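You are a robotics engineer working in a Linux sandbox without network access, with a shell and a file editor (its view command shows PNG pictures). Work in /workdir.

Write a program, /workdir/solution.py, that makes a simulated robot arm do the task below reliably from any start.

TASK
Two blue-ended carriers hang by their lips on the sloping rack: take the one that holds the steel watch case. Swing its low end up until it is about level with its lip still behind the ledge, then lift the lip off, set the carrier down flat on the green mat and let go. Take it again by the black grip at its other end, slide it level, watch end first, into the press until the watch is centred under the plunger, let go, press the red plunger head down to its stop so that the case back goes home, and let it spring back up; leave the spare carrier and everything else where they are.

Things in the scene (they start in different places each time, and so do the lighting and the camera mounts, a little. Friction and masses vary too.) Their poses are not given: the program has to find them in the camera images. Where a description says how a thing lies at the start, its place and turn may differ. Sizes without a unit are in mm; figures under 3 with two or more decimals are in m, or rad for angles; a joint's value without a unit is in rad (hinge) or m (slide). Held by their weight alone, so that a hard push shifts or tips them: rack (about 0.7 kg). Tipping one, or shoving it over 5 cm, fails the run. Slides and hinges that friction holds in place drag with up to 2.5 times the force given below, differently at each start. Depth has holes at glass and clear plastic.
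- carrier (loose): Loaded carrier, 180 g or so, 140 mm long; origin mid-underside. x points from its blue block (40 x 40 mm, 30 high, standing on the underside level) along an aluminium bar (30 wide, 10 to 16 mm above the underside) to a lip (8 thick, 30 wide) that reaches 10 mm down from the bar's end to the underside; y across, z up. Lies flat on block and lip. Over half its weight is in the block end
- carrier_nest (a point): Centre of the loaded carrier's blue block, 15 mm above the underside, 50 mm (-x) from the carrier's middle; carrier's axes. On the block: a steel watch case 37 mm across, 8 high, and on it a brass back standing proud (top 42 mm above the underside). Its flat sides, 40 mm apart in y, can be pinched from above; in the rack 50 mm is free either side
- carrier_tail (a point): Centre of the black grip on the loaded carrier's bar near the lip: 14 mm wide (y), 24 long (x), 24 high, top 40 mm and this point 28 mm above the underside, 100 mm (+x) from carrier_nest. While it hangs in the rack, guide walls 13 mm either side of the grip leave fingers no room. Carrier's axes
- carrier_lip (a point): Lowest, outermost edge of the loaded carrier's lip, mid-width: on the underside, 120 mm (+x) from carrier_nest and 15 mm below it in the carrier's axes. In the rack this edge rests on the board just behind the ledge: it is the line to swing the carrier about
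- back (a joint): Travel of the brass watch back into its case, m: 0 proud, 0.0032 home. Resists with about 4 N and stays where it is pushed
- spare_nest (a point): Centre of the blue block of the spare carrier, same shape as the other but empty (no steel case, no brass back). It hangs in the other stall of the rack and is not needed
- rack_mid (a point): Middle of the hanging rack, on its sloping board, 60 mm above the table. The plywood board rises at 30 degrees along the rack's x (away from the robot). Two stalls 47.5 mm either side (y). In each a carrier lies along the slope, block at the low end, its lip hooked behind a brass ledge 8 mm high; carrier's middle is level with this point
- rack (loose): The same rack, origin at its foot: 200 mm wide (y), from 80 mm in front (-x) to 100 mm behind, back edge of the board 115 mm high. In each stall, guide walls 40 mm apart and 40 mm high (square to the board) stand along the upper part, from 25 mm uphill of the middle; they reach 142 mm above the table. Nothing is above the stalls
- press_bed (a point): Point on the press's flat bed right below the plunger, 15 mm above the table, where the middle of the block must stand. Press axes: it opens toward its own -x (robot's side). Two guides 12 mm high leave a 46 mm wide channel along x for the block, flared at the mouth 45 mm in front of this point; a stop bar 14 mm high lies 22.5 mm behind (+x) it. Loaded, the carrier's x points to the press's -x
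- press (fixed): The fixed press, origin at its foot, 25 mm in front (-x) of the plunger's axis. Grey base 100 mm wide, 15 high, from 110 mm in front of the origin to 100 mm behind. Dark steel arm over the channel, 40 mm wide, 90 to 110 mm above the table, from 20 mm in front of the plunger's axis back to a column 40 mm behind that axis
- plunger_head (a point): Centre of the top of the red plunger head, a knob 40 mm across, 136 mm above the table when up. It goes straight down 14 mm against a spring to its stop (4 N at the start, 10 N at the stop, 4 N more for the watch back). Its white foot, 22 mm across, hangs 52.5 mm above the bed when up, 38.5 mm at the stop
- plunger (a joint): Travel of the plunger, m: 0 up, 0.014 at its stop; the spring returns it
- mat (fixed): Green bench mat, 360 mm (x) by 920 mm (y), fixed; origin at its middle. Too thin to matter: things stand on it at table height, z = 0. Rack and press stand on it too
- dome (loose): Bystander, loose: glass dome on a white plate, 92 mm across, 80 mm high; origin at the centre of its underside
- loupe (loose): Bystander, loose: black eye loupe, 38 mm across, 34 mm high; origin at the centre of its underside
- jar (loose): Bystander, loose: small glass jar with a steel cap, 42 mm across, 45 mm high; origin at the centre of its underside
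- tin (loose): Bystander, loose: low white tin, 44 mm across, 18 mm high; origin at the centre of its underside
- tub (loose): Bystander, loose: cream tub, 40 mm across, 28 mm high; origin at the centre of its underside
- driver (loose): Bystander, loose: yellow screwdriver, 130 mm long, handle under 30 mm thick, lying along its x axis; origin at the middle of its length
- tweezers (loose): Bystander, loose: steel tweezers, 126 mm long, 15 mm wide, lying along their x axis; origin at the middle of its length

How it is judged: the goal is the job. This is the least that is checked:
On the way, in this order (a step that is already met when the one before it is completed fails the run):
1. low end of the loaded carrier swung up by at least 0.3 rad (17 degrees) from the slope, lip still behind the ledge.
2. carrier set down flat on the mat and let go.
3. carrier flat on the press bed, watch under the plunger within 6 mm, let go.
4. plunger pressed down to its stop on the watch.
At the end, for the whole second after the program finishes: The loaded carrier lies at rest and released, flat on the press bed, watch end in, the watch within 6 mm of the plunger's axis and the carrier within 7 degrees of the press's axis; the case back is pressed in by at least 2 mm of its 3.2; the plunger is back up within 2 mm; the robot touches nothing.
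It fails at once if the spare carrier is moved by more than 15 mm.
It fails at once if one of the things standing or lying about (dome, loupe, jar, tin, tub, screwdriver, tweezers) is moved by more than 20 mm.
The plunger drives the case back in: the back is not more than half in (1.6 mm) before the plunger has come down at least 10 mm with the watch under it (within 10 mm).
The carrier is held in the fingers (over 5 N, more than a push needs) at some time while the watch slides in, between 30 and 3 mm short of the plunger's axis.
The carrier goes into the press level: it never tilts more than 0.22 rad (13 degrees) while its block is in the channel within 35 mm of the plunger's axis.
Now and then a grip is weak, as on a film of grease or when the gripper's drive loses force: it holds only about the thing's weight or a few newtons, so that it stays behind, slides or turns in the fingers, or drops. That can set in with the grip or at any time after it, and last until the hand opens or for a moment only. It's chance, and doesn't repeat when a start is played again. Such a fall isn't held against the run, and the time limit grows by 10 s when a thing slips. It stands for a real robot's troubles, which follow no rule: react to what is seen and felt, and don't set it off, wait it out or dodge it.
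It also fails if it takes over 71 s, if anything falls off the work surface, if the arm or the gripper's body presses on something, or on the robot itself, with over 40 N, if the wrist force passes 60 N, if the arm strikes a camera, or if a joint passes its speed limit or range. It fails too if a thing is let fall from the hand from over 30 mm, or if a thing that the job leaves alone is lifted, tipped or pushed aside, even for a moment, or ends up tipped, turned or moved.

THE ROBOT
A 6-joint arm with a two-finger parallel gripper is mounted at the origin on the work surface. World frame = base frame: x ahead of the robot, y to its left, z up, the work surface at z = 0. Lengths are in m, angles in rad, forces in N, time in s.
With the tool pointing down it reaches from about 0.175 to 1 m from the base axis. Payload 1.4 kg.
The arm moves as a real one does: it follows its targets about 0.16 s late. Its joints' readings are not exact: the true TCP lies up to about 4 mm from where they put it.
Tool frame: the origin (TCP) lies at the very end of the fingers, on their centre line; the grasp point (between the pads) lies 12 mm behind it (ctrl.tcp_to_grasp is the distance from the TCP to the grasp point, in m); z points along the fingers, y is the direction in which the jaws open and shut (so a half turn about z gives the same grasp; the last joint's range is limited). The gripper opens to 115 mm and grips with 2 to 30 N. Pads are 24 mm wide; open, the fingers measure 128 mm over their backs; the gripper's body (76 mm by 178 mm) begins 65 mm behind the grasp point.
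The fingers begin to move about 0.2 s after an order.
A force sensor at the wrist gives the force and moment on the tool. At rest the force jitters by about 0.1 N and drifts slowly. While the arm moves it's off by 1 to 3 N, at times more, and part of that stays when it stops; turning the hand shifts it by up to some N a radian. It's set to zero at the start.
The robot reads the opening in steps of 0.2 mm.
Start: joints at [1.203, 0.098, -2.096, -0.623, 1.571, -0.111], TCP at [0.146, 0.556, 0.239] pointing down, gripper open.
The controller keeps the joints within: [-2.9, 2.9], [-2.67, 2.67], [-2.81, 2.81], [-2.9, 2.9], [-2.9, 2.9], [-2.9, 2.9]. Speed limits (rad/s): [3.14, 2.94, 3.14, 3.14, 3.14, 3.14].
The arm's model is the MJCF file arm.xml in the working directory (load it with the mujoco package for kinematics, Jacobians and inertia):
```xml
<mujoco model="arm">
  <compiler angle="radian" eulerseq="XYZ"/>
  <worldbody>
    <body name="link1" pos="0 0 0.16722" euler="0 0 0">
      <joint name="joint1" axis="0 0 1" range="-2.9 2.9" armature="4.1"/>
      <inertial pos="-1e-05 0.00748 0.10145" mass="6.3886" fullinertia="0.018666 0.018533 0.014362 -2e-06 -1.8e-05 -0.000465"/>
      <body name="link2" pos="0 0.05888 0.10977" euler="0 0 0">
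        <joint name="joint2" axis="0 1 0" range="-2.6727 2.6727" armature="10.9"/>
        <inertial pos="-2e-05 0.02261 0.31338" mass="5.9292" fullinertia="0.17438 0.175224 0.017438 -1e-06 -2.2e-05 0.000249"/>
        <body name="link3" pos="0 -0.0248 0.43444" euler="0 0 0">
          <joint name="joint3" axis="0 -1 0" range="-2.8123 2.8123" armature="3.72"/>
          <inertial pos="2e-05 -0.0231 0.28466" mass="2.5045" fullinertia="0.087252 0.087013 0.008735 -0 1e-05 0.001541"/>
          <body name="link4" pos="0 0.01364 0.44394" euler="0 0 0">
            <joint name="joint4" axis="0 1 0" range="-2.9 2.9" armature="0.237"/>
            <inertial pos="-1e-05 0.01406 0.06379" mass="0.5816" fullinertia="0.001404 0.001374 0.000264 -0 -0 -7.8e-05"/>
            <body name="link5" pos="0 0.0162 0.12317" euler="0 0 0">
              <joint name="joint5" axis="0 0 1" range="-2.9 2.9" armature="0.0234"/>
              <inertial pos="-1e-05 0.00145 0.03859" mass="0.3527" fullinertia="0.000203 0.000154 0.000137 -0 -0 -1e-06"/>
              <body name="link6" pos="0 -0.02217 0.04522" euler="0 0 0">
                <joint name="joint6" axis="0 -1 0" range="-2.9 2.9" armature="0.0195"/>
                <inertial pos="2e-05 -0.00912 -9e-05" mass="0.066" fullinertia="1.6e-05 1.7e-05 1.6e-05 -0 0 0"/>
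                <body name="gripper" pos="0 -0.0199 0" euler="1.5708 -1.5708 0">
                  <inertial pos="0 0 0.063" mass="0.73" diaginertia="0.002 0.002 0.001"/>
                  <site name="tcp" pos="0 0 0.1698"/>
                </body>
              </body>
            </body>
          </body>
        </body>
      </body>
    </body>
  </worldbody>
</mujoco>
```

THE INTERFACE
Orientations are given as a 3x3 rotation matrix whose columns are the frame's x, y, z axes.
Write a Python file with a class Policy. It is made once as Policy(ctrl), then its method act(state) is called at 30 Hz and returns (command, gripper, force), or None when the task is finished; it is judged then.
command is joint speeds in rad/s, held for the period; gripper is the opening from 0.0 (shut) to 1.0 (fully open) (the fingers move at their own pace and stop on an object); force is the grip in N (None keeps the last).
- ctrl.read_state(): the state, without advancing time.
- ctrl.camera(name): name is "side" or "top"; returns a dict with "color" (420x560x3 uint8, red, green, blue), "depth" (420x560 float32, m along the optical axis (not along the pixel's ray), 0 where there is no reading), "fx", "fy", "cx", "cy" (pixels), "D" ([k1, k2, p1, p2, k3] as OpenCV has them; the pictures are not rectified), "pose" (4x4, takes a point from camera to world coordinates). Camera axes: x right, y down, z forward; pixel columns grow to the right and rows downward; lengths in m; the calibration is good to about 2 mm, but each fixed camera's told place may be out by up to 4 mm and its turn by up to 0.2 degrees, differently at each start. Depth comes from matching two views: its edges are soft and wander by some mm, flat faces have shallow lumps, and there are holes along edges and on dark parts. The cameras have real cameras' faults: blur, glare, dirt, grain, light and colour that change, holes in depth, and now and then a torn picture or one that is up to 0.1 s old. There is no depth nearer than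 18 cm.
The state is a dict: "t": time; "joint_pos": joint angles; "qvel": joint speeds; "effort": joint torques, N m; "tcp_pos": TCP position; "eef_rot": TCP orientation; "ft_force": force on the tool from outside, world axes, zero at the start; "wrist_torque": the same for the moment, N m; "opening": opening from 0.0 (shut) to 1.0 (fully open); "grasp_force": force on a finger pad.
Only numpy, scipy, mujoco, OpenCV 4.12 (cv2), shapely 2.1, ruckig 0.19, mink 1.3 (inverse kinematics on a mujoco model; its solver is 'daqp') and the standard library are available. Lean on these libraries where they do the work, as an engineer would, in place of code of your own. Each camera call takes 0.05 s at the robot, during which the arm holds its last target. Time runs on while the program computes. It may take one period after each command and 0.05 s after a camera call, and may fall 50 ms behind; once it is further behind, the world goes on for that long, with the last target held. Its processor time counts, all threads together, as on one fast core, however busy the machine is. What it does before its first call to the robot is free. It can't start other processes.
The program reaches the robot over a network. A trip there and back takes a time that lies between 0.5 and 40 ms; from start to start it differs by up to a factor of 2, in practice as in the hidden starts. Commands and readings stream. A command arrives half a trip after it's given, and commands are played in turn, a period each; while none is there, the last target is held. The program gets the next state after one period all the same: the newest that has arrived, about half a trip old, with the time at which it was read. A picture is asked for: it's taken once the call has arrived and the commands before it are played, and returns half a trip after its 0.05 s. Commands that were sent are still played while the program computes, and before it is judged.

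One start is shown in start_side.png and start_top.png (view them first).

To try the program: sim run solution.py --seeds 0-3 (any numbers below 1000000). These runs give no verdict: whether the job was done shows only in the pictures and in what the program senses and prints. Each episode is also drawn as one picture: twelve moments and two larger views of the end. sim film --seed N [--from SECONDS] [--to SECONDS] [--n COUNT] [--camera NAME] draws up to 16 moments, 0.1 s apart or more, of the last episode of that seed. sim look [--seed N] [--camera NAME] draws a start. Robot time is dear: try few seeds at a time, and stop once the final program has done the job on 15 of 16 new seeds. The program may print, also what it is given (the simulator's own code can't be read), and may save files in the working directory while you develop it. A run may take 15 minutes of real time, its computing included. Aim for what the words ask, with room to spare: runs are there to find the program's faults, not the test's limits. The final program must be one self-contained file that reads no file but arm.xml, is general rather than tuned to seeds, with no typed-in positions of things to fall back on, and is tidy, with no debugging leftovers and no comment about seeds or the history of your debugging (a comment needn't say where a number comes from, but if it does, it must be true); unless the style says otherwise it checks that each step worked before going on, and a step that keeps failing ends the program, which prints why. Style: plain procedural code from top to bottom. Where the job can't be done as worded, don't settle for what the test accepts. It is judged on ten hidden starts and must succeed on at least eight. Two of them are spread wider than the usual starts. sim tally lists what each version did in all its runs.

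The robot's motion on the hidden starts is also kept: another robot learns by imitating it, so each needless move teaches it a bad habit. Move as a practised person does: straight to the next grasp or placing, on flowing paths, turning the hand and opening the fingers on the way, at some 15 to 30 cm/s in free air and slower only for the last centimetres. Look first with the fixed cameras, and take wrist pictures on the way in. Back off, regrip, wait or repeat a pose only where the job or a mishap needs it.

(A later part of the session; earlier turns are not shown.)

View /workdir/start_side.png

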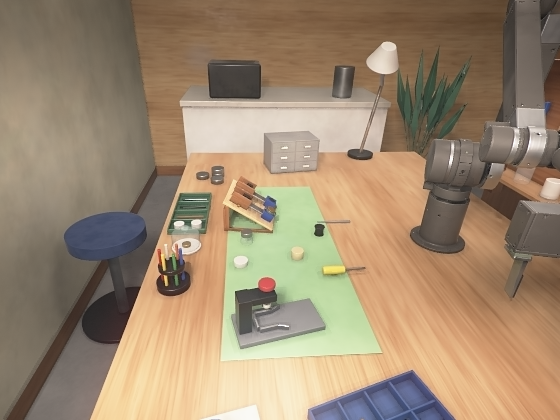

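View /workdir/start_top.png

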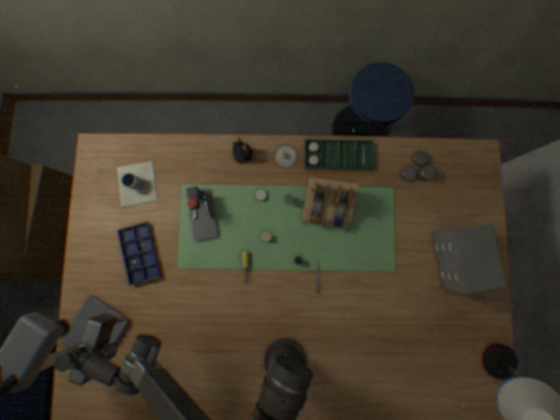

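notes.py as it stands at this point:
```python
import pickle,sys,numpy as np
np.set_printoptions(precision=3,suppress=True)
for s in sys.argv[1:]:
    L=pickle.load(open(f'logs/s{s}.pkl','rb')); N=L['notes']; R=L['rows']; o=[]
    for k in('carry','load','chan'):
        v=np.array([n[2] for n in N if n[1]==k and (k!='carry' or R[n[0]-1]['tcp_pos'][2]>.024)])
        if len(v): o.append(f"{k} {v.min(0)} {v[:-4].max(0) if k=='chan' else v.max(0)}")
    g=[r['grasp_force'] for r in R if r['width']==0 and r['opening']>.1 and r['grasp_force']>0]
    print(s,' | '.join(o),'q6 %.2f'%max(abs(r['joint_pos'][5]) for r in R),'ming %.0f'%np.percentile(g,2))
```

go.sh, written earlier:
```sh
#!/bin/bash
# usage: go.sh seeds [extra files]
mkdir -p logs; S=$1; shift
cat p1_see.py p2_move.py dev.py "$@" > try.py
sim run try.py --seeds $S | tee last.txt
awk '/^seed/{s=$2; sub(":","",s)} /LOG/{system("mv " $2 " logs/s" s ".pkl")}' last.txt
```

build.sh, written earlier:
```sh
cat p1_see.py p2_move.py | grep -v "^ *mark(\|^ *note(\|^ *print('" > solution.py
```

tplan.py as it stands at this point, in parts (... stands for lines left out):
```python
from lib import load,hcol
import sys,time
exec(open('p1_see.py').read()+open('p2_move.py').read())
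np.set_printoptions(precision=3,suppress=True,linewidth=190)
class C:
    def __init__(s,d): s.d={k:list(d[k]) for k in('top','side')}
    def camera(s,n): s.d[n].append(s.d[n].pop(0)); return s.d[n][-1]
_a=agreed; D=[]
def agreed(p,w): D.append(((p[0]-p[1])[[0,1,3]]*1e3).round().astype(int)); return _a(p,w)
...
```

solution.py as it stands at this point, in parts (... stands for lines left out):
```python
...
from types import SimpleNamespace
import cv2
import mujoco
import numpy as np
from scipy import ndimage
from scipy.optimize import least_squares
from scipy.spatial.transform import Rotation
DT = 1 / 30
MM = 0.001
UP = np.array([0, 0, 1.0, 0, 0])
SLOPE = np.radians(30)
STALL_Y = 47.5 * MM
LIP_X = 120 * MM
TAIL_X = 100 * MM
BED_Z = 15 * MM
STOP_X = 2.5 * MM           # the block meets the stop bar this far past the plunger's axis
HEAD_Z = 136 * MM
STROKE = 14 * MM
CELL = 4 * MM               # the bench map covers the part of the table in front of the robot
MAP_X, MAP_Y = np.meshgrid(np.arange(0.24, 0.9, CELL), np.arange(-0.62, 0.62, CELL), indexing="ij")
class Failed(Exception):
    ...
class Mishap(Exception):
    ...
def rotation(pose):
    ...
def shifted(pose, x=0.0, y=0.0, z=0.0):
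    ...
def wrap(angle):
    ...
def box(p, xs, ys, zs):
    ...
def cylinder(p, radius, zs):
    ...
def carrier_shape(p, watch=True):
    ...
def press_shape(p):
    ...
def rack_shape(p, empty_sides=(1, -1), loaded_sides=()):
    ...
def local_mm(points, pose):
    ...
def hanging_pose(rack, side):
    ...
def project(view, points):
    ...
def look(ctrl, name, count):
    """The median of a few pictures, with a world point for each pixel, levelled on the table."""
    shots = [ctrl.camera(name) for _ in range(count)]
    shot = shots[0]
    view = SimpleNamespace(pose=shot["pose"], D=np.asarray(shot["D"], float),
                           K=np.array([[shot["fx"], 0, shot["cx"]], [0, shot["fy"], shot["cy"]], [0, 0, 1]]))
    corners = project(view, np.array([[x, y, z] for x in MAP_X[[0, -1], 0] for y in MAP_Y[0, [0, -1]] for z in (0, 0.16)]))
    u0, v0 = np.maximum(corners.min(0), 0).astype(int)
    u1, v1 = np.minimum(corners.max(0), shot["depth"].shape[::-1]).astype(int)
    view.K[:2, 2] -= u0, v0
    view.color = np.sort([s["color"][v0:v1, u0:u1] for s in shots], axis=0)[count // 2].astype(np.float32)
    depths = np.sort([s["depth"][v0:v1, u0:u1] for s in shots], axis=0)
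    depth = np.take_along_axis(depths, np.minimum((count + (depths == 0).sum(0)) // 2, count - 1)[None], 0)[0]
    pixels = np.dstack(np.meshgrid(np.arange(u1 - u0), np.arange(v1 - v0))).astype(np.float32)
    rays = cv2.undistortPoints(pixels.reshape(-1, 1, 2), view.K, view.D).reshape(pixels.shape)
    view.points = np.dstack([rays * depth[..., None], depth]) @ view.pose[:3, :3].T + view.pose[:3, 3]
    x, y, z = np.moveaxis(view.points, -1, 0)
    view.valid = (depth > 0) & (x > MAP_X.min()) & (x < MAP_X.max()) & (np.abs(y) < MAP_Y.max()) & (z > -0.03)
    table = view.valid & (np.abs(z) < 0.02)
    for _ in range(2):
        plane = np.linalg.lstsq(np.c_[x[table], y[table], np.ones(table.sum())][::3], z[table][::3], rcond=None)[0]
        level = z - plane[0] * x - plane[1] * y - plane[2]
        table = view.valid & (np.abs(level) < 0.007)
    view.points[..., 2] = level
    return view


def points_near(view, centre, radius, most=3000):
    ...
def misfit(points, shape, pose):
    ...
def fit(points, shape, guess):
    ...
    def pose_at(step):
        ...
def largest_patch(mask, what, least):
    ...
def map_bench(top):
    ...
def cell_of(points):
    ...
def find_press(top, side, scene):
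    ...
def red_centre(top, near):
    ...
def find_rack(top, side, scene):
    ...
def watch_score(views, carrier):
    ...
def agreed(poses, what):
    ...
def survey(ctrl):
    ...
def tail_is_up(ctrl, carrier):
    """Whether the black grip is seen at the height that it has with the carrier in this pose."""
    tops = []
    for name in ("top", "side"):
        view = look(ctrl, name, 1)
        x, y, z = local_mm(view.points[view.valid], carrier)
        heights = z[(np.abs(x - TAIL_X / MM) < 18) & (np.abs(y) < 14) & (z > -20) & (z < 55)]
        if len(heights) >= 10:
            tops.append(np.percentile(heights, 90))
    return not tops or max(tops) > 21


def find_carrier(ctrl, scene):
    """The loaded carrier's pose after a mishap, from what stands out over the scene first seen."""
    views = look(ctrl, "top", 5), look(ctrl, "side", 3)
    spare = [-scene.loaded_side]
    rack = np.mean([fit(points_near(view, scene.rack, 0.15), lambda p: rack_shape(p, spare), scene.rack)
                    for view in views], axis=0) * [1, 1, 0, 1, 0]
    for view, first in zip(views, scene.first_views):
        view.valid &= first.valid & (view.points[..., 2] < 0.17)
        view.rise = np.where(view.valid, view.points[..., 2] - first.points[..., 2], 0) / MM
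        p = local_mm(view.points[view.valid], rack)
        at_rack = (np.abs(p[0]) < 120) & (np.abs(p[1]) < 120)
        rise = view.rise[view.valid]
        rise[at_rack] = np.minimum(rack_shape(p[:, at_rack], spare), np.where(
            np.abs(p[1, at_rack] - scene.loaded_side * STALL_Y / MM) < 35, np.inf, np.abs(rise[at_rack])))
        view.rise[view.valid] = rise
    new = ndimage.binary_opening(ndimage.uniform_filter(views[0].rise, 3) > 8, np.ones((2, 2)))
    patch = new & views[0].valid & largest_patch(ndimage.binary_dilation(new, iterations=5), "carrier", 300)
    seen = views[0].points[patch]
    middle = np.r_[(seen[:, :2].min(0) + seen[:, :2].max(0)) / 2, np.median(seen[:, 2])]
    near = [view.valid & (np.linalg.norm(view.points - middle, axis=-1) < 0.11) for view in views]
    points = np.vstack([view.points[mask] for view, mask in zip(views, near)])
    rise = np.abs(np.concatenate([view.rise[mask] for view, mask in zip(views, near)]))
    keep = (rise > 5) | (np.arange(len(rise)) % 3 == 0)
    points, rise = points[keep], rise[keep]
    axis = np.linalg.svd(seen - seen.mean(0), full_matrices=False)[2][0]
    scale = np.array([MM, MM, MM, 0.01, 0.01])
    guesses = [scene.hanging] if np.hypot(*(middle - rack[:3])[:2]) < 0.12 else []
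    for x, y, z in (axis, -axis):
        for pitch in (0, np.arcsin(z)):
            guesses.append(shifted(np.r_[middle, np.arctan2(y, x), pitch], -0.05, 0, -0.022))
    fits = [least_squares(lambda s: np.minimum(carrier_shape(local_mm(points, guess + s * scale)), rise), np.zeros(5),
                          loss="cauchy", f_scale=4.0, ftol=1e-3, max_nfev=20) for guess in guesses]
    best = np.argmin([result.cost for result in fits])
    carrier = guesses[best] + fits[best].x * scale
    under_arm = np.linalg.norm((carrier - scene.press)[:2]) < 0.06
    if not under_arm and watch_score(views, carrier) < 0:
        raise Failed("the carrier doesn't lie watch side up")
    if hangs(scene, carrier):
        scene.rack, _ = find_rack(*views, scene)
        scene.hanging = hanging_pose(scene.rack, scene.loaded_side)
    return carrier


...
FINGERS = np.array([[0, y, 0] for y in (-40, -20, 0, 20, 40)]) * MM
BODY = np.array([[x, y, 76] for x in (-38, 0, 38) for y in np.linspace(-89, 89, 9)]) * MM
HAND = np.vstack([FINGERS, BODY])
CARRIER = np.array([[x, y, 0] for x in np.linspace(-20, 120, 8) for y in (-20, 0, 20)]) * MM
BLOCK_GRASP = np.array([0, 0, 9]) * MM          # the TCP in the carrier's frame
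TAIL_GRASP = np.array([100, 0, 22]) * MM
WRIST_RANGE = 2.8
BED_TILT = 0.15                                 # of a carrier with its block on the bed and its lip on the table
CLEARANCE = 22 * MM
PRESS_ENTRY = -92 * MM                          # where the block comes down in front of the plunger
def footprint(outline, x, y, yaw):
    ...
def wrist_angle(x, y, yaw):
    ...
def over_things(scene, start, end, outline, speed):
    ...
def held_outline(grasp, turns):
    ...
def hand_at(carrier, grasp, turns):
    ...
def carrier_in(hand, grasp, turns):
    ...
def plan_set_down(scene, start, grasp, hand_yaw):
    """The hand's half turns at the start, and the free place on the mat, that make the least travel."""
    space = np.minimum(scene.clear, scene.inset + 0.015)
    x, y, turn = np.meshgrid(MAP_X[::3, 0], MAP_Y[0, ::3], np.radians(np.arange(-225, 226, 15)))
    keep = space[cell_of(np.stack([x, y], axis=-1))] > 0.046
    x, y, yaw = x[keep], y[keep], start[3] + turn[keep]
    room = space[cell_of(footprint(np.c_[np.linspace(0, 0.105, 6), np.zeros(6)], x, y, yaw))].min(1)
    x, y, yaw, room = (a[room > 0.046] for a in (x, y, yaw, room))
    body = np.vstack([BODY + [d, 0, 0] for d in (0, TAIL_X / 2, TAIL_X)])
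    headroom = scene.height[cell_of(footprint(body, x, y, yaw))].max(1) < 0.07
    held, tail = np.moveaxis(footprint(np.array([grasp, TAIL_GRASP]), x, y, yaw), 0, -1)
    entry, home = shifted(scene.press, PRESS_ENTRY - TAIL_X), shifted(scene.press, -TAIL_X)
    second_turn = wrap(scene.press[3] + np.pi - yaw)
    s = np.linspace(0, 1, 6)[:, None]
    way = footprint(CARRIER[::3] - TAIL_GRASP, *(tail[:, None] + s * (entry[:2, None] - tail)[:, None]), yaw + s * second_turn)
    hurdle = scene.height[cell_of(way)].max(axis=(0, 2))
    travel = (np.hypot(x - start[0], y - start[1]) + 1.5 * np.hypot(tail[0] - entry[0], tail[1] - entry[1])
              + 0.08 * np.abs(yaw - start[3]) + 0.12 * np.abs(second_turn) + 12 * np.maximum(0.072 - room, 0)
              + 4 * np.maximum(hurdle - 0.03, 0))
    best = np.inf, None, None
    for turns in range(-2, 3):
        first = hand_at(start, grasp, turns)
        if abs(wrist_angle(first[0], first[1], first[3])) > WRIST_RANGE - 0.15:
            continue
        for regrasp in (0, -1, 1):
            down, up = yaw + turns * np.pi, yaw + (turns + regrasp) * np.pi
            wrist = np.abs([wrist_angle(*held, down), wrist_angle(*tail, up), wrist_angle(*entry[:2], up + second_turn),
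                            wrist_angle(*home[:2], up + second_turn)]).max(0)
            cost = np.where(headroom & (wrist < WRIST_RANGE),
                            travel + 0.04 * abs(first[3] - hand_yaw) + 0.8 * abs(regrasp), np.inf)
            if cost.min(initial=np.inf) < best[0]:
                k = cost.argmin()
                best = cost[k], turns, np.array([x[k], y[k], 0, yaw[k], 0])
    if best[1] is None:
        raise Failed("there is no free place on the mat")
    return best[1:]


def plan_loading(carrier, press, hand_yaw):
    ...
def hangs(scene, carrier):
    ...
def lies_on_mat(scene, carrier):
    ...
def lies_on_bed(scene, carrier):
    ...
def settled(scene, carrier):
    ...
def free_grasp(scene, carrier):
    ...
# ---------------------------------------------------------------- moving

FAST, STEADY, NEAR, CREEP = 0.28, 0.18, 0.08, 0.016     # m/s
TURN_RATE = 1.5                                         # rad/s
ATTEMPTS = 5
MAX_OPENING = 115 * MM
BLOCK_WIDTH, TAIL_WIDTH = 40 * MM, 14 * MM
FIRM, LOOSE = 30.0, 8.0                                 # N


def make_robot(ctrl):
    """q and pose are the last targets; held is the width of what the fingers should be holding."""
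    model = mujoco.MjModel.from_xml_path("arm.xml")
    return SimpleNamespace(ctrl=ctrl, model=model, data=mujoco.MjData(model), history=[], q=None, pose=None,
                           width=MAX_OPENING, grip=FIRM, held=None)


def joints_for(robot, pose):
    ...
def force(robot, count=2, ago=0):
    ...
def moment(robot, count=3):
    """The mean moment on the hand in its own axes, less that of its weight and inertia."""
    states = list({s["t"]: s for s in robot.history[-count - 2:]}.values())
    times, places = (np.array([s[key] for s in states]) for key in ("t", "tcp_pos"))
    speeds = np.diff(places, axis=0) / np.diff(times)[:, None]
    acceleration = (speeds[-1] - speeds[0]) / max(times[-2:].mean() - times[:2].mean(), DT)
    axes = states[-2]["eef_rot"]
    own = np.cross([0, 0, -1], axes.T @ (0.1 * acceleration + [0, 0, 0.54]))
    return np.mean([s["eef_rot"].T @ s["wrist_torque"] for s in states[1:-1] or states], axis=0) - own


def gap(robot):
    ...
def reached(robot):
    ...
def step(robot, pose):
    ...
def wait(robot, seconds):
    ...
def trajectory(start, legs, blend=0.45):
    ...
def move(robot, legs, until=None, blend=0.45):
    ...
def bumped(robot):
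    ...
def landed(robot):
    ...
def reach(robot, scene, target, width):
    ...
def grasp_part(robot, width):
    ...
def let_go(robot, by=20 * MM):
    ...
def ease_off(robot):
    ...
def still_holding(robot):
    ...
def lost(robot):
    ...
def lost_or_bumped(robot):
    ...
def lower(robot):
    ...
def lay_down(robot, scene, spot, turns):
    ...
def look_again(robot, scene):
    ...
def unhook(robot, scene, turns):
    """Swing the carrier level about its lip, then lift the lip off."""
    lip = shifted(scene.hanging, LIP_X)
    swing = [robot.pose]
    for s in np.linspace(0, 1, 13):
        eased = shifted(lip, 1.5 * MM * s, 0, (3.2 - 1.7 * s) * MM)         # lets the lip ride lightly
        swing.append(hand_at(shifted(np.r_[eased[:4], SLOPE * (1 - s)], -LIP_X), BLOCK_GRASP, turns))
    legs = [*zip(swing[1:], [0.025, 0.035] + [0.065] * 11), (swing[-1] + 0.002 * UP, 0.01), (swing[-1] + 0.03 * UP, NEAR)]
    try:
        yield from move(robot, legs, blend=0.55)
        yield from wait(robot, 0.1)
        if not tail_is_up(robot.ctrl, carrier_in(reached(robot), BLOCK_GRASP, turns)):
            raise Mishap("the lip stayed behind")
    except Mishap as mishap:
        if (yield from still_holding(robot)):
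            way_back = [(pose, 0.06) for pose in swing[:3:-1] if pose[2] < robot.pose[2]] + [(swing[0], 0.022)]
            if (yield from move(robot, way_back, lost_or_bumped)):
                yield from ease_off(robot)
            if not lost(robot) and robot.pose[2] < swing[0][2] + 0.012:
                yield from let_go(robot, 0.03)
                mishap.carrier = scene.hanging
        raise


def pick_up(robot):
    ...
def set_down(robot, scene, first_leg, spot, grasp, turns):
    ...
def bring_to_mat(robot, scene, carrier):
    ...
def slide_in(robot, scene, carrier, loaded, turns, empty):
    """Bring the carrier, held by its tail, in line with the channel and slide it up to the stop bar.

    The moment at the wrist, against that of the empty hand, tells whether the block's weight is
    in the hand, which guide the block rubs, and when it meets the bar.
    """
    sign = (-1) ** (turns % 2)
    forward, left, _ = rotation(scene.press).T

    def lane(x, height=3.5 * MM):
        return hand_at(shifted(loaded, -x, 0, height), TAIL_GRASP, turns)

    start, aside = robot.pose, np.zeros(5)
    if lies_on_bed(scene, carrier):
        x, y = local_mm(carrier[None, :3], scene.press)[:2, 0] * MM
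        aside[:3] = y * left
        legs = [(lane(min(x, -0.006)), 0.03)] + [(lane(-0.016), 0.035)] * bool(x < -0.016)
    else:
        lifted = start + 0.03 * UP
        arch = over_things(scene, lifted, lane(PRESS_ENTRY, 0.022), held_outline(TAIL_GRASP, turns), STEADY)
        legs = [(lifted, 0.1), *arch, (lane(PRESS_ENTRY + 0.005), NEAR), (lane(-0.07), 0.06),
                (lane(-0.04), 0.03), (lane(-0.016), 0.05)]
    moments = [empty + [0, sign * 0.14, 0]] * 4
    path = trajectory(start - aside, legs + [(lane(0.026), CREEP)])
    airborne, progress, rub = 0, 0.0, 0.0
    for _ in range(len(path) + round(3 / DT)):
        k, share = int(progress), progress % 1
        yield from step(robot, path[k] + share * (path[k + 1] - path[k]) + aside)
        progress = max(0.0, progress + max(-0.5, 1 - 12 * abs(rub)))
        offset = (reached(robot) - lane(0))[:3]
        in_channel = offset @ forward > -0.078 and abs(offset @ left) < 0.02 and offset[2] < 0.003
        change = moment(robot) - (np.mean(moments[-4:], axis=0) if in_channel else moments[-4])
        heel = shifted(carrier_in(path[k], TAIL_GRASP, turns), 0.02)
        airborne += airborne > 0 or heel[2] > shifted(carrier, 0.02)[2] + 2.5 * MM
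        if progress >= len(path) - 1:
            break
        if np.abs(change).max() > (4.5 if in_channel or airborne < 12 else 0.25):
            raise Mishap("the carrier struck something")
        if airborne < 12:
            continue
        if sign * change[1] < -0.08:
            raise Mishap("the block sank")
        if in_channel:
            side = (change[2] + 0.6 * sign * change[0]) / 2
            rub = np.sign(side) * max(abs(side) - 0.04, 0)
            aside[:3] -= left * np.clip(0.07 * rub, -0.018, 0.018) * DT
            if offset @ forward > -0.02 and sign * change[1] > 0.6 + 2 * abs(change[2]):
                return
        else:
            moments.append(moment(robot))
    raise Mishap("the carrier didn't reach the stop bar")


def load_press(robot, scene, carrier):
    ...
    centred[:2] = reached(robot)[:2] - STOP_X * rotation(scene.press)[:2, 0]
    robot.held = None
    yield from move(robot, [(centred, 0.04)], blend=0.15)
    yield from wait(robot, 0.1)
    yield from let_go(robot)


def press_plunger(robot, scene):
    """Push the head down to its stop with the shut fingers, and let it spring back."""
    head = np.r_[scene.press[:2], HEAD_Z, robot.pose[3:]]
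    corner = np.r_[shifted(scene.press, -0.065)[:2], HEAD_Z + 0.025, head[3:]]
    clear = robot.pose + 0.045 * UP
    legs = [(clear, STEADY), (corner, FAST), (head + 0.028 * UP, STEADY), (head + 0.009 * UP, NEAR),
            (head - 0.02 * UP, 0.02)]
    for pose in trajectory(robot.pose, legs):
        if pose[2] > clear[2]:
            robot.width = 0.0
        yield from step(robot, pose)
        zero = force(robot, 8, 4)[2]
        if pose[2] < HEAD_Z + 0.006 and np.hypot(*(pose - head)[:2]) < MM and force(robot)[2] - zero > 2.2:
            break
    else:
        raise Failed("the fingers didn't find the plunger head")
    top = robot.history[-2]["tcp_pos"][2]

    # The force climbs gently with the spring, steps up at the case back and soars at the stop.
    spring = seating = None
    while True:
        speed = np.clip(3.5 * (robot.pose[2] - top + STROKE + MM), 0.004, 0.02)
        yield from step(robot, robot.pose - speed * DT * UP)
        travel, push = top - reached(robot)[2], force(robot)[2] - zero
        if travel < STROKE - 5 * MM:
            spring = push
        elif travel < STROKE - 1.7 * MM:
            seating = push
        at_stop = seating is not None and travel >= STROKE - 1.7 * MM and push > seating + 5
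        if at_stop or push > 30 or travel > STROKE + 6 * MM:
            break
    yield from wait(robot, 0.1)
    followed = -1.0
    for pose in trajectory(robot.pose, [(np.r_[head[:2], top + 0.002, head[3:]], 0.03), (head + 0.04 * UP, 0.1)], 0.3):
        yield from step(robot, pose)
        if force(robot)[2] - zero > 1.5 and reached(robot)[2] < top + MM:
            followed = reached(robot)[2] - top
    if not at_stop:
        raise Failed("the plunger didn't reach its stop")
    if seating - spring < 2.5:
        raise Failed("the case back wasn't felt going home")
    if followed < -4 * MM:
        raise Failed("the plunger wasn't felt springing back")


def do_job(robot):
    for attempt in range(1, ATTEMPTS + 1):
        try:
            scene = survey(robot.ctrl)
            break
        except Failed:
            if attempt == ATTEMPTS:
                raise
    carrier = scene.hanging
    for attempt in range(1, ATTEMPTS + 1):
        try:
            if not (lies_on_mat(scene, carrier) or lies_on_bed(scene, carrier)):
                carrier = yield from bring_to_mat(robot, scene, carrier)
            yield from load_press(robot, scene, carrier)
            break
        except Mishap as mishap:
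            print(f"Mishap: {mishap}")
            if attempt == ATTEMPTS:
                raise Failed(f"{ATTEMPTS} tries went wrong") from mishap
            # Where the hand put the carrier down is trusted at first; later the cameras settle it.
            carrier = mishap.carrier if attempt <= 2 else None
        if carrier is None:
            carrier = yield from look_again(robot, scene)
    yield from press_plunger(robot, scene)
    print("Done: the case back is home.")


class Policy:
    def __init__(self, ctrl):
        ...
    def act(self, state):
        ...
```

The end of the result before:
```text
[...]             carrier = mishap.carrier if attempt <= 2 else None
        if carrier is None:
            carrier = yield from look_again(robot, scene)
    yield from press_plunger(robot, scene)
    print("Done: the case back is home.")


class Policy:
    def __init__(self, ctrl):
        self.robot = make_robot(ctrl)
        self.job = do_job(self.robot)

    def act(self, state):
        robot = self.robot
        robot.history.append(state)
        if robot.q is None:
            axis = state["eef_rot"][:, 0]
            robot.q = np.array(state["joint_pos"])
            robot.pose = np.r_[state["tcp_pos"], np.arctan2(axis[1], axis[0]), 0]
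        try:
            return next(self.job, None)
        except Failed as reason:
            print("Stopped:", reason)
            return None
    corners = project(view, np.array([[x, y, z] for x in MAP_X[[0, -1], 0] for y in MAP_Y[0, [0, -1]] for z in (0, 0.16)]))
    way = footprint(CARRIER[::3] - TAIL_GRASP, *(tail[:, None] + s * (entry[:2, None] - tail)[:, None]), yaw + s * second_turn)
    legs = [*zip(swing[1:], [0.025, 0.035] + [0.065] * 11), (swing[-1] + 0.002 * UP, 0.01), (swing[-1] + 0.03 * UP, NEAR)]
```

```bash
cd /workdir; python - <<'E'
s=open('p2_move.py').read()
def sub(a,b,n=1):
    global s
    assert s.count(a)==n,(a,s.count(a)); s=s.replace(a,b)
def between(a,b,new):
    global s
    i=s.index(a); j=s.index(b,i); s=s[:i]+new+s[j:]
between("def press_plunger","def do_job",'''def stroke_down(robot, zero):
    """Push the plunger on to its stop; returns where it began, and whether back and stop were felt.

    The force climbs gently with the spring, steps up at the case back and soars at the stop.
    """
    top = robot.history[-2]["tcp_pos"][2]
    spring = seating = 0.0
    while True:
        speed = np.clip(3.5 * (robot.pose[2] - top + STROKE + MM), 0.004, 0.02)
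        yield from step(robot, robot.pose - speed * DT * UP)
        height, push = reached(robot)[2], force(robot)[2] - zero
        if push < 1.6:
            top = height
        if top - height < STROKE - 5 * MM:
            spring = push
        elif top - height < STROKE - 1.7 * MM:
            seating = push
        elif push > seating + 5:
            print('PRESS', top, top - height, spring, seating, push)
            return top, seating - spring > 2.5, True
        if push > 30 or height < HEAD_Z - STROKE - 8 * MM:
            return top, seating - spring > 2.5, False


def press_plunger(robot, scene):
    """Push the head down to its stop with the shut fingers, and let it spring back."""
    mark(robot, 'tohead')
    head = np.r_[scene.press[:2], HEAD_Z, robot.pose[3:]]
    corner = np.r_[shifted(scene.press, -0.065)[:2], HEAD_Z + 0.025, head[3:]]
    clear = robot.pose + 0.045 * UP
    legs = [(clear, STEADY), (corner, FAST), (head + 0.028 * UP, STEADY)]
    back_is_home = False
    for _ in range(2):
        zero = force(robot, 8)[2]
        for pose in trajectory(robot.pose, legs + [(head + 0.009 * UP, NEAR), (head - 0.012 * UP, 0.02)]):
            if pose[2] > clear[2]:
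                robot.width = 0.0
            yield from step(robot, pose)
            if np.linalg.norm((reached(robot) - head)[:3]) > 8 * MM and pose[2] > HEAD_Z or pose[2] > HEAD_Z + 8 * MM:
                zero = force(robot, 8)[2]
            elif np.hypot(*(pose - head)[:2]) < MM and force(robot)[2] - zero > 2.2:
                break
        mark(robot, 'press')
        top, back_felt, at_stop = yield from stroke_down(robot, zero)
        back_is_home |= back_felt
        mark(robot, 'up')
        yield from wait(robot, 0.1)
        sprang_back = False
        legs = [(head + (top - HEAD_Z + 2 * MM) * UP, 0.03), (head + 0.04 * UP, 0.1)]
        for pose in trajectory(robot.pose, legs, 0.3):
            yield from step(robot, pose)
            sprang_back |= abs(reached(robot)[2] - top) < 2 * MM and force(robot)[2] - zero > 1.5
        if at_stop and sprang_back:
            break
        legs = []
    else:
        raise Failed("the plunger didn't spring back" if at_stop else "the plunger didn't reach its stop")
    if not back_is_home:
        raise Failed("the case back wasn't felt going home")


''')
sub('''            if np.linalg.norm((reached(robot) - head)[:3]) > 8 * MM and pose[2] > HEAD_Z or pose[2] > HEAD_Z + 8 * MM:
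                zero = force(robot, 8)[2]
            elif np.hypot(*(pose - head)[:2]) < MM and force(robot)[2] - zero > 2.2:
''','''            if reached(robot)[2] > HEAD_Z + 8 * MM or np.hypot(*(pose - head)[:2]) > MM:
                zero = force(robot, 8)[2]
            elif force(robot)[2] - zero > 2.2:
''')
sub("    for _ in range(2):\n        zero = force(robot, 8)[2]\n","    for _ in range(2):\n")
sub('''    way = footprint(CARRIER[::3] - TAIL_GRASP, *(tail[:, None] + s * (entry[:2, None] - tail)[:, None]), yaw + s * second_turn)
''','''    way = footprint(CARRIER[::3] - TAIL_GRASP, tail[0] + s * (entry[0] - tail[0]), tail[1] + s * (entry[1] - tail[1]),
                    yaw + s * second_turn)
''')
sub("[0.065] * 11), (swing[-1] + 0.002","[0.065] * 11),\n            (swing[-1] + 0.002")
sub("own = np.cross([0, 0, -1], axes.T @ (0.1 * acceleration + [0, 0, 0.54]))","own = np.cross([0, 0, -1], axes.T @ (HAND_INERTIA * acceleration + [0, 0, HAND_WEIGHT]))")
sub("sign * 0.14, 0]","sign * BLOCK_MOMENT, 0]")
sub("FIRM, LOOSE = 30.0, 8.0                                 # N\n","""FIRM, LOOSE = 30.0, 8.0                                 # N
HAND_WEIGHT = 0.54                                      # N m at the wrist sensor with the hand level
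HAND_INERTIA = 0.1                                      # N m per m/s^2 sideways, carrier included
BLOCK_MOMENT = 0.14                                     # N m, of the carrier's weight about its tail
""")
sub("# N m at the wrist sensor with the hand level","# N m at the wrist, were the fingers horizontal")
sub('''        heel = shifted(''','''        # Periods since the block was sent off the ground; the arm takes some of them to follow.
        heel = shifted(''')
sub('''    moments = [empty +''','''
    # The hand gives way sideways to a guide, and holds back along the path while it does.
    moments = [empty +''')
open('p2_move.py','w').write(s)
s=open('p1_see.py').read()
sub('''    corners = project(view, np.array([[x, y, z] for x in MAP_X[[0, -1], 0] for y in MAP_Y[0, [0, -1]] for z in (0, 0.16)]))
''','''    corners = project(view, np.array([[x, y, z] for x in MAP_X[[0, -1], 0] for y in MAP_Y[0, [0, -1]]
                                      for z in (0, 0.16)]))
''')
sub('''    for view, first in zip(views, scene.first_views):
''','''
    # How far each point stands out, in mm; in the emptied stall, over the rack's shape.
    for view, first in zip(views, scene.first_views):
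''')
sub('''    near = [view.valid &''','''
    # Fit the carrier both ways round along the patch; a point may belong to it or to the old scene.
    near = [view.valid &''')
open('p1_see.py','w').write(s)
E
sh build.sh; sed -n 318,630p solution.py; awk 'length>120' solution.py
cat > f1.py <<'E'
FAULTS={-.372:dict(),-.342:dict(at='swing',after=1.3,drop=1,dur=.4),-.3586:dict(at='carry',after=.9),-.254:dict(at='load',after=4.3,drive=1)}
E
./go.sh 100,5,6,2 f1.py inj.py post.py| grep -v "press \[\|LOG\|printed\|drawn"; python notes.py 100 5 6 2
```

```text
        rise[at_rack] = np.minimum(rack_shape(p[:, at_rack], spare), np.where(
            np.abs(p[1, at_rack] - scene.loaded_side * STALL_Y / MM) < 35, np.inf, np.abs(rise[at_rack])))
        view.rise[view.valid] = rise
    new = ndimage.binary_opening(ndimage.uniform_filter(views[0].rise, 3) > 8, np.ones((2, 2)))
    patch = new & views[0].valid & largest_patch(ndimage.binary_dilation(new, iterations=5), "carrier", 300)
    seen = views[0].points[patch]
    middle = np.r_[(seen[:, :2].min(0) + seen[:, :2].max(0)) / 2, np.median(seen[:, 2])]

    # Fit the carrier both ways round along the patch; a point may belong to it or to the old scene.
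    near = [view.valid & (np.linalg.norm(view.points - middle, axis=-1) < 0.11) for view in views]
    points = np.vstack([view.points[mask] for view, mask in zip(views, near)])
    rise = np.abs(np.concatenate([view.rise[mask] for view, mask in zip(views, near)]))
    keep = (rise > 5) | (np.arange(len(rise)) % 3 == 0)
    points, rise = points[keep], rise[keep]
    axis = np.linalg.svd(seen - seen.mean(0), full_matrices=False)[2][0]
    scale = np.array([MM, MM, MM, 0.01, 0.01])
    guesses = [scene.hanging] if np.hypot(*(middle - rack[:3])[:2]) < 0.12 else []
    for x, y, z in (axis, -axis):
        for pitch in (0, np.arcsin(z)):
            guesses.append(shifted(np.r_[middle, np.arctan2(y, x), pitch], -0.05, 0, -0.022))
    fits = [least_squares(lambda s: np.minimum(carrier_shape(local_mm(points, guess + s * scale)), rise), np.zeros(5),
                          loss="cauchy", f_scale=4.0, ftol=1e-3, max_nfev=20) for guess in guesses]
    best = np.argmin([result.cost for result in fits])
    carrier = guesses[best] + fits[best].x * scale
    under_arm = np.linalg.norm((carrier - scene.press)[:2]) < 0.06
    if not under_arm and watch_score(views, carrier) < 0:
        raise Failed("the carrier doesn't lie watch side up")
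    if hangs(scene, carrier):
        scene.rack, _ = find_rack(*views, scene)
        scene.hanging = hanging_pose(scene.rack, scene.loaded_side)
    return carrier


# ---------------------------------------------------------------- planning

FINGERS = np.array([[0, y, 0] for y in (-40, -20, 0, 20, 40)]) * MM
BODY = np.array([[x, y, 76] for x in (-38, 0, 38) for y in np.linspace(-89, 89, 9)]) * MM
HAND = np.vstack([FINGERS, BODY])
CARRIER = np.array([[x, y, 0] for x in np.linspace(-20, 120, 8) for y in (-20, 0, 20)]) * MM
BLOCK_GRASP = np.array([0, 0, 9]) * MM          # the TCP in the carrier's frame
TAIL_GRASP = np.array([100, 0, 22]) * MM
WRIST_RANGE = 2.8
BED_TILT = 0.15                                 # of a carrier with its block on the bed and its lip on the table
CLEARANCE = 22 * MM
PRESS_ENTRY = -92 * MM                          # where the block comes down in front of the plunger


def footprint(outline, x, y, yaw):
    """World points of an outline for arrays of places and turns."""
    c, s = np.cos(yaw)[..., None], np.sin(yaw)[..., None]
    return np.stack([x[..., None] + c * outline[:, 0] - s * outline[:, 1],
                     y[..., None] + s * outline[:, 0] + c * outline[:, 1]], axis=-1)


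def wrist_angle(x, y, yaw):
    """The last joint's angle with the tool pointing down."""
    return np.arctan2(y, x) - np.arcsin(0.064 / np.hypot(x, y)) - yaw


def over_things(scene, start, end, outline, speed):
    """Legs from start to end on the lowest arch that keeps the outline clear of things."""
    s = np.linspace(0, 1, 31)
    poses = start + s[:, None] * (end - start)
    radius = np.hypot(poses[:, 0], poses[:, 1])
    bow = max(0.0, min(0.43, radius[0], radius[-1]) - radius.min())     # the elbow can't fold much closer
    poses[:, :2] *= (1 + bow * np.sin(np.pi * s) / radius)[:, None]
    below = scene.height[cell_of(footprint(outline, poses[:, 0], poses[:, 1], poses[:, 3]))]
    need = np.maximum((below - outline[:, 2]).max(1) + CLEARANCE, poses[:, 2])
    for i in range(len(s)):
        for j in range(i + 2, len(s)):
            poses[i:j + 1, 2] = np.maximum(poses[i:j + 1, 2], np.linspace(need[i], need[j], j - i + 1))
    return [(pose, speed) for pose in (*poses, end)]


def held_outline(grasp, turns):
    """Hand and carrier about the TCP."""
    return np.vstack([HAND, (CARRIER - grasp) * [(-1) ** (turns % 2), 1, 1]])


def hand_at(carrier, grasp, turns):
    """The TCP's pose for a grasp of the carrier, the hand turned by so many half turns."""
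    pose = shifted(carrier, *grasp)
    return np.r_[pose[:3], pose[3] + turns * np.pi, -pose[4] if turns % 2 else pose[4]]


def carrier_in(hand, grasp, turns):
    """The carrier's pose for a pose of the TCP."""
    return shifted(np.r_[hand[:3], hand[3] - turns * np.pi, -hand[4] if turns % 2 else hand[4]], *-grasp)


def plan_set_down(scene, start, grasp, hand_yaw):
    """The hand's half turns at the start, and the free place on the mat, that make the least travel."""
    space = np.minimum(scene.clear, scene.inset + 0.015)
    x, y, turn = np.meshgrid(MAP_X[::3, 0], MAP_Y[0, ::3], np.radians(np.arange(-225, 226, 15)))
    keep = space[cell_of(np.stack([x, y], axis=-1))] > 0.046
    x, y, yaw = x[keep], y[keep], start[3] + turn[keep]
    room = space[cell_of(footprint(np.c_[np.linspace(0, 0.105, 6), np.zeros(6)], x, y, yaw))].min(1)
    x, y, yaw, room = (a[room > 0.046] for a in (x, y, yaw, room))
    body = np.vstack([BODY + [d, 0, 0] for d in (0, TAIL_X / 2, TAIL_X)])
    headroom = scene.height[cell_of(footprint(body, x, y, yaw))].max(1) < 0.07
    held, tail = np.moveaxis(footprint(np.array([grasp, TAIL_GRASP]), x, y, yaw), 0, -1)
    entry, home = shifted(scene.press, PRESS_ENTRY - TAIL_X), shifted(scene.press, -TAIL_X)
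    second_turn = wrap(scene.press[3] + np.pi - yaw)
    s = np.linspace(0, 1, 6)[:, None]
    way = footprint(CARRIER[::3] - TAIL_GRASP, tail[0] + s * (entry[0] - tail[0]), tail[1] + s * (entry[1] - tail[1]),
                    yaw + s * second_turn)
    hurdle = scene.height[cell_of(way)].max(axis=(0, 2))
    travel = (np.hypot(x - start[0], y - start[1]) + 1.5 * np.hypot(tail[0] - entry[0], tail[1] - entry[1])
              + 0.08 * np.abs(yaw - start[3]) + 0.12 * np.abs(second_turn) + 12 * np.maximum(0.072 - room, 0)
              + 4 * np.maximum(hurdle - 0.03, 0))
    best = np.inf, None, None
    for turns in range(-2, 3):
        first = hand_at(start, grasp, turns)
        if abs(wrist_angle(first[0], first[1], first[3])) > WRIST_RANGE - 0.15:
            continue
        for regrasp in (0, -1, 1):
            down, up = yaw + turns * np.pi, yaw + (turns + regrasp) * np.pi
            wrist = np.abs([wrist_angle(*held, down), wrist_angle(*tail, up), wrist_angle(*entry[:2], up + second_turn),
                            wrist_angle(*home[:2], up + second_turn)]).max(0)
            cost = np.where(headroom & (wrist < WRIST_RANGE),
                            travel + 0.04 * abs(first[3] - hand_yaw) + 0.8 * abs(regrasp), np.inf)
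            if cost.min(initial=np.inf) < best[0]:
                k = cost.argmin()
                best = cost[k], turns, np.array([x[k], y[k], 0, yaw[k], 0])
    if best[1] is None:
        raise Failed("there is no free place on the mat")
    return best[1:]


def plan_loading(carrier, press, hand_yaw):
    """The hand's half turns for the tail grasp, and the carrier's pose in the press."""
    loaded = np.r_[press[:2], BED_Z, carrier[3] + wrap(press[3] + np.pi - carrier[3]), 0]
    for turns in sorted(range(-4, 5), key=lambda k: abs(carrier[3] + k * np.pi - hand_yaw)):
        hands = [hand_at(c, TAIL_GRASP, turns) for c in (carrier, shifted(loaded, -PRESS_ENTRY), loaded)]
        if all(abs(wrist_angle(h[0], h[1], h[3])) < WRIST_RANGE + 0.03 for h in hands):
            return turns, loaded
    raise Failed("the wrist can't turn far enough to bring the carrier into the press")


def hangs(scene, carrier):
    return np.linalg.norm(carrier[:3] - scene.hanging[:3]) < 0.015 and abs(carrier[4] - SLOPE) < 0.15


def lies_on_mat(scene, carrier):
    ends = np.array([carrier, shifted(carrier, LIP_X)])
    return np.abs(ends[:, 2]).max() < 7 * MM and scene.inset[cell_of(ends)].min() > 0.01


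def lies_on_bed(scene, carrier):
    """Whether the block is on the press's bed, in line with the channel; the lip may be on the table."""
    x, y, z = local_mm(carrier[None, :3], scene.press)[:, 0]
    return (-125 < x < 30 and abs(y) < 12 and abs(z - BED_Z / MM) < 8 and -0.22 < carrier[4] < 0.07
            and abs(wrap(carrier[3] + np.pi - scene.press[3])) < 0.15)


def settled(scene, carrier):
    """A pose on the mat or the bed, corrected to how the carrier must lie there."""
    if not lies_on_bed(scene, carrier):
        return carrier * [1, 1, 0, 1, 0]
    x = local_mm(carrier[None, :3], scene.press)[0, 0] * MM
    pitch = -BED_TILT if x < -0.055 else max(carrier[4], -BED_TILT) * (carrier[4] < -0.04)
    place = carrier[:2] - max(0, x - STOP_X) * rotation(scene.press)[:2, 0]
    return np.r_[place, BED_Z - 0.02 * pitch, carrier[3], pitch]


def free_grasp(scene, carrier):
    """The end by which a fallen carrier can be taken without the hand touching anything."""
    for grasp in (TAIL_GRASP, BLOCK_GRASP):
        hand = hand_at(carrier, grasp, 0)
        body = hand[:3] + BODY @ rotation(hand).T
        along, across, _ = local_mm(hand[None, :3], scene.rack)[:, 0]
        between_walls = grasp is TAIL_GRASP and -20 < along < 100 and abs(across) < 90
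        if not between_walls and (body[:, 2] > scene.height[cell_of(body)]).all():
            return grasp
    raise Failed("the carrier lies where the hand can't take it")


# ---------------------------------------------------------------- moving

FAST, STEADY, NEAR, CREEP = 0.28, 0.18, 0.08, 0.016     # m/s
TURN_RATE = 1.5                                         # rad/s
ATTEMPTS = 5
MAX_OPENING = 115 * MM
BLOCK_WIDTH, TAIL_WIDTH = 40 * MM, 14 * MM
FIRM, LOOSE = 30.0, 8.0                                 # N
HAND_WEIGHT = 0.54                                      # N m at the wrist, were the fingers horizontal
HAND_INERTIA = 0.1                                      # N m per m/s^2 sideways, carrier included
BLOCK_MOMENT = 0.14                                     # N m, of the carrier's weight about its tail


def make_robot(ctrl):
    """q and pose are the last targets; held is the width of what the fingers should be holding."""
    model = mujoco.MjModel.from_xml_path("arm.xml")
    return SimpleNamespace(ctrl=ctrl, model=model, data=mujoco.MjData(model), history=[], q=None, pose=None,
                           width=MAX_OPENING, grip=FIRM, held=None)


def joints_for(robot, pose):
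    """Newton's method from the last joint target."""
    model, data, jacobian = robot.model, robot.data, np.zeros((6, 6))
    goal = rotation(pose) * [1, -1, -1]
    data.qpos[:] = robot.q
    for _ in range(3):
        mujoco.mj_kinematics(model, data)
        mujoco.mj_comPos(model, data)
        mujoco.mj_jacSite(model, data, jacobian[:3], jacobian[3:], 0)
        turn = Rotation.from_matrix(goal @ data.site_xmat[0].reshape(3, 3).T).as_rotvec()
        data.qpos += np.linalg.solve(jacobian, np.r_[pose[:3] - data.site_xpos[0], turn])
    return np.clip(data.qpos, model.jnt_range[:, 0] + 0.025, model.jnt_range[:, 1] - 0.025)


def force(robot, count=2, ago=0):
    """The mean force on the hand over some periods, in world axes."""
    return np.mean([s["ft_force"] for s in robot.history[-count - ago:][:count]], axis=0)


def moment(robot, count=3):
    """The mean moment on the hand in its own axes, less that of its weight and inertia."""
    states = list({s["t"]: s for s in robot.history[-count - 2:]}.values())
    times, places = (np.array([s[key] for s in states]) for key in ("t", "tcp_pos"))
    speeds = np.diff(places, axis=0) / np.diff(times)[:, None]
    acceleration = (speeds[-1] - speeds[0]) / max(times[-2:].mean() - times[:2].mean(), DT)
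    axes = states[-2]["eef_rot"]
    own = np.cross([0, 0, -1], axes.T @ (HAND_INERTIA * acceleration + [0, 0, HAND_WEIGHT]))
    return np.mean([s["eef_rot"].T @ s["wrist_torque"] for s in states[1:-1] or states], axis=0) - own


def gap(robot):
    return robot.history[-1]["opening"] * MAX_OPENING


def reached(robot):
    """The target pose, moved to where the TCP has got."""
    return np.r_[robot.history[-1]["tcp_pos"], robot.pose[3:]]


def step(robot, pose):
    """Command a TCP pose for one period, and watch the grip on what is held."""
    speeds = (joints_for(robot, pose) - robot.q) / DT
    speeds /= max(1.0, np.abs(speeds).max() / 2.6)
    robot.q, robot.pose = robot.q + speeds * DT, np.array(pose)
    yield speeds, robot.width / MAX_OPENING, robot.grip
    if robot.held and (abs(gap(robot) - robot.held) > 2 * MM
                       or max(s["grasp_force"] for s in robot.history[-2:]) < 0.8 * FIRM):
        raise Mishap("the grip gave way")


def wait(robot, seconds):
    for _ in range(round(seconds / DT)):
        yield from step(robot, robot.pose)


def trajectory(start, legs, blend=0.45):
    """Poses, one per period, through legs of (pose, speed), with corners and ends smoothed."""
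    poses = np.array([start] + [pose for pose, _ in legs])
    moves = np.diff(poses, axis=0)
    spans = np.maximum(np.linalg.norm(moves[:, :3], axis=1) / [speed for _, speed in legs],
                       np.abs(moves[:, 3:]).max(1) / TURN_RATE)
    times = np.r_[0, np.cumsum(spans + 1e-6)]
    window = np.hanning(2 * round(blend / DT / 2) + 3)[1:-1]
    ticks = np.arange(1 - len(window), times[-1] / DT + len(window)) * DT
    return np.array([np.convolve(np.interp(ticks, times, column), window / window.sum(), "valid")
                     for column in poses.T]).T[1:]


def move(robot, legs, until=None, blend=0.45):
    """Follow the legs; returns True if until(robot) came true and ended the move early."""
    for pose in trajectory(robot.pose, legs, blend):
        yield from step(robot, pose)
        if until and until(robot):
            return True
    return False


def bumped(robot):
    return min(np.linalg.norm(force(robot) - force(robot, 10, ago)) for ago in (12, 40)) > 11


def landed(robot):
    return force(robot)[2] - force(robot, 10, 8)[2] > 3.5


def reach(robot, scene, target, width):
    """Bring the fingers, opened to this width, round the carrier."""
    robot.width, robot.grip = width, FIRM
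    x, y, z = local_mm(robot.pose[None, :3], target)[:, 0]
    if abs(x) < 120 and abs(y) < 5 and abs(z) < 25 and abs(robot.pose[3] - target[3]) < 0.1:
        yield from move(robot, [(target, STEADY if abs(x) > 40 else NEAR)])
        return
    rise = robot.pose + max(0, 0.07 - robot.pose[2]) * UP
    above = target * [1, 1, 1, 1, 0.6] + (0.05 + 0.1 * abs(target[4])) * UP
    legs = [(rise, STEADY), *over_things(scene, rise, above, HAND, FAST), (shifted(target, z=0.025), STEADY),
            (target, NEAR)]
    if (yield from move(robot, legs, bumped)):
        yield from ease_off(robot)
        raise Mishap("the hand bumped into something")


def grasp_part(robot, width):
    """Shut the fingers on a part of this width."""
    for _ in range(3):
        robot.width = 0.0
        for _ in range(30):
            yield from step(robot, robot.pose)
            if min(s["grasp_force"] for s in robot.history[-2:]) > 0.85 * FIRM:
                break
        if abs(gap(robot) - width) > 2.5 * MM:
            raise Mishap("the fingers missed")
        if robot.history[-1]["grasp_force"] > 0.85 * FIRM:
            robot.held = gap(robot)
            return
        yield from let_go(robot)
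    raise Failed("the gripper has no force")
seed 100: ran (27.85 s, 0.28 s of it while the program computed)
  peaks (forces smoothed over 0.04 s; joint_speed as a share of its limit): {'wrist_N': 31.42, 'joint_speed': 0.37}
    FAULT {}
    TOPS [np.float64(33.841188223206196), np.float64(33.124915495462076)]
    STOP 0.002779123274297477 0.005619455557598554
    PRESS 0.1382075024428128 0.014086982194799896 6.727953614665851 14.93685503827223 20.562397043450858
    FOUND [ 0.5819 -0.3722  0.0195 -2.8499 -0.0886] [6834, 6813, 7465, 7476] -0.0951469505890199
    END carrier in press mm [-0.9289  1.0191 19.4649] yaw 0.028
    END rack moved [-0.0889 -0.0547 -9.3777]
    Done: the case back is home.
seed 5: ran (38.09 s, 0.45 s of it while the program computed)
  peaks (forces smoothed over 0.04 s; joint_speed as a share of its limit): {'wrist_N': 30.64, 'joint_speed': 0.41}
    FAULT {'at': 'swing', 'after': 1.3, 'drop': 1, 'dur': 0.4}
    Mishap: the grip gave way
    FOUND [ 0.53    0.25    0.0334 -0.2601  0.5689] [7190, 9169, 9147, 7188, 7188] 3.668361312605354
    TOPS [np.float64(34.98815211313412), np.float64(28.092562519579552)]
    Mishap: the grip gave way
    STOP 0.007968712104139011 0.0
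    PRESS 0.13806956362564002 0.014062362051925875 6.703592375478127 13.35057197538379 19.83915125466238
    FOUND [ 0.5132 -0.3401  0.0147 -3.1643 -0.0343] [6748, 6752, 7284, 7225] -0.9171725082932369
    END carrier in press mm [ 0.3129  1.2771 14.6853] yaw 0.016
    END rack moved [-2.2935 -0.0346  3.5238]
    Done: the case back is home.
seed 6: ran (34.11 s, 0.33 s of it while the program computed)
  peaks (forces smoothed over 0.04 s; joint_speed as a share of its limit): {'wrist_N': 34.94, 'joint_speed': 0.44}
    FAULT {'at': 'carry', 'after': 0.9}
    TOPS [np.float64(29.333137472149595), np.float64(31.068184831885223)]
    Mishap: the carrier turned in the fingers or struck something
    FOUND [ 0.5231 -0.206  -0.0017 -2.8452  0.0113] [6462, 6463, 7930, 7930] 3.245455883876521
    STOP 0.001083497935698846 0.0
    PRESS 0.13819646855573836 0.014028317183178832 7.193575113590914 18.172147197903165 23.657533120336563
    FOUND [ 0.6013 -0.358   0.0196  2.943  -0.0945] [7000, 6998, 7801, 7722] 0.7341411597752675
    END carrier in press mm [ 2.2065  0.2159 19.6058] yaw -0.002
    END rack moved [-0.1142  0.3969 -2.351 ]
    Done: the case back is home.
seed 2: ran (28.44 s, 0.25 s of it while the program computed)
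  peaks (forces smoothed over 0.04 s; joint_speed as a share of its limit): {'wrist_N': 31.82, 'joint_speed': 0.43}
    FAULT {'at': 'load', 'after': 4.3, 'drive': 1}
    TOPS [np.float64(23.977842977507958), np.float64(17.894507758796433)]
    Mishap: the grip gave way
    STOP -0.0032621221189492486 -9.400831233637414e-05
    PRESS 0.13765463505092843 0.013715233863562673 7.183667608932726 14.494473340143795 21.248897517174484
    FOUND [ 0.5324 -0.2523  0.013   2.9174 -0.0038] [7902, 7921, 8651, 8641] 0.7626890701856475
    END carrier in press mm [ 0.8004 -0.1107 13.0011] yaw 0.026
    END rack moved [-0.8471  0.9844 -8.2808]
    Done: the case back is home.
4 run
100 carry [-0.023 -0.015 -0.017] [0.022 0.015 0.023] | load [-0.013 -0.016 -0.023] [0.018 0.035 0.023] | chan [-0.854 -0.022 -0.347] [0.006 2.12  0.019] q6 2.22 ming 30
5 carry [-0.022 -0.027 -0.013] [0.046 0.032 0.034] | load [-0.037 -0.052 -0.035] [0.049 0.053 0.02 ] | chan [-0.039 -0.023 -0.02 ] [0.012 0.022 0.026] q6 2.49 ming 8
6 carry [-0.02  -0.148 -0.044] [0.058 0.056 0.017] | load [-0.021 -0.029 -0.02 ] [0.03  0.054 0.051] | chan [-0.026 -0.032 -0.023] [0.006 0.019 0.014] q6 2.71 ming 30
2 carry [-0.025 -0.022 -0.02 ] [0.02  0.02  0.015] | load [-0.022 -0.012 -0.016] [0.024 0.029 0.017] | chan [-0.052 -0.017 -0.021] [0.012 0.006 0.01 ] q6 2.84 ming 2
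```

```bash
cd /workdir; python - <<'E'
s=open('p2_move.py').read()
a="    pitch = -BED_TILT if x < -0.055 else max(carrier[4], -BED_TILT) * (carrier[4] < -0.04)\n"
assert a in s
s=s.replace(a,"    lip_is_down = x < -0.012 and carrier[4] < -0.04\n    pitch = -BED_TILT if x < -0.055 else max(carrier[4], -BED_TILT) * lip_is_down\n")
open('p2_move.py','w').write(s)
E
sed -i 's/max(tops) > 21/max(tops) > 18/' p1_see.py; sh build.sh; grep -n "print\|mark(\|note(" solution.py; sim run solution.py --seeds 200-207
```

```text
365:def footprint(outline, x, y, yaw):
384:    below = scene.height[cell_of(footprint(outline, poses[:, 0], poses[:, 1], poses[:, 3]))]
414:    room = space[cell_of(footprint(np.c_[np.linspace(0, 0.105, 6), np.zeros(6)], x, y, yaw))].min(1)
417:    headroom = scene.height[cell_of(footprint(body, x, y, yaw))].max(1) < 0.07
418:    held, tail = np.moveaxis(footprint(np.array([grasp, TAIL_GRASP]), x, y, yaw), 0, -1)
422:    way = footprint(CARRIER[::3] - TAIL_GRASP, tail[0] + s * (entry[0] - tail[0]), tail[1] + s * (entry[1] - tail[1]),
951:            print(f"Mishap: {mishap}")
959:    print("Done: the case back is home.")
977:            print("Stopped:", reason)
seed 200: ran (31.68 s, 0.23 s of it while the program computed)
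  peaks (forces smoothed over 0.04 s; joint_speed as a share of its limit): {'wrist_N': 34.64, 'joint_speed': 0.43}
  printed:
    Mishap: the grip gave way
    Done: the case back is home.
seed 201: ran (23.94 s, 0.21 s of it while the program computed)
  peaks (forces smoothed over 0.04 s; joint_speed as a share of its limit): {'wrist_N': 32.64, 'joint_speed': 0.34}
  printed:
    Done: the case back is home.
seed 202: ran (24.46 s, 0.19 s of it while the program computed)
  peaks (forces smoothed over 0.04 s; joint_speed as a share of its limit): {'wrist_N': 34.72, 'joint_speed': 0.4}
  printed:
    Done: the case back is home.
seed 203: ran (24.86 s, 0.19 s of it while the program computed)
  peaks (forces smoothed over 0.04 s; joint_speed as a share of its limit): {'wrist_N': 33.04, 'joint_speed': 0.28}
  printed:
    Done: the case back is home.
seed 204: ran (23.76 s, 0.17 s of it while the program computed)
  peaks (forces smoothed over 0.04 s; joint_speed as a share of its limit): {'wrist_N': 29.96, 'joint_speed': 0.3}
  printed:
    Done: the case back is home.
seed 205: ran (26.12 s, 0.17 s of it while the program computed)
  peaks (forces smoothed over 0.04 s; joint_speed as a share of its limit): {'wrist_N': 29.06, 'joint_speed': 0.44}
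  printed:
    Mishap: the grip gave way
    Done: the case back is home.
seed 206: ran (30.62 s, 0.15 s of it while the program computed)
  peaks (forces smoothed over 0.04 s; joint_speed as a share of its limit): {'wrist_N': 31.66, 'joint_speed': 0.38}
  printed:
    Mishap: the lip stayed behind
    Done: the case back is home.
seed 207: ran (24.24 s, 0.12 s of it while the program computed)
  peaks (forces smoothed over 0.04 s; joint_speed as a share of its limit): {'wrist_N': 32.96, 'joint_speed': 0.42}
  printed:
    Done: the case back is home.
seed 200 drawn, picture: /workdir/pics/film_78_200.png
seed 201 drawn, picture: /workdir/pics/film_78_201.png
seed 202 drawn, picture: /workdir/pics/film_78_202.png
seed 203 drawn, picture: /workdir/pics/film_78_203.png
seed 204 drawn, picture: /workdir/pics/film_78_204.png
seed 205 drawn, picture: /workdir/pics/film_78_205.png
seed 206 drawn, picture: /workdir/pics/film_78_206.png
seed 207 drawn, picture: /workdir/pics/film_78_207.png
8 run
```

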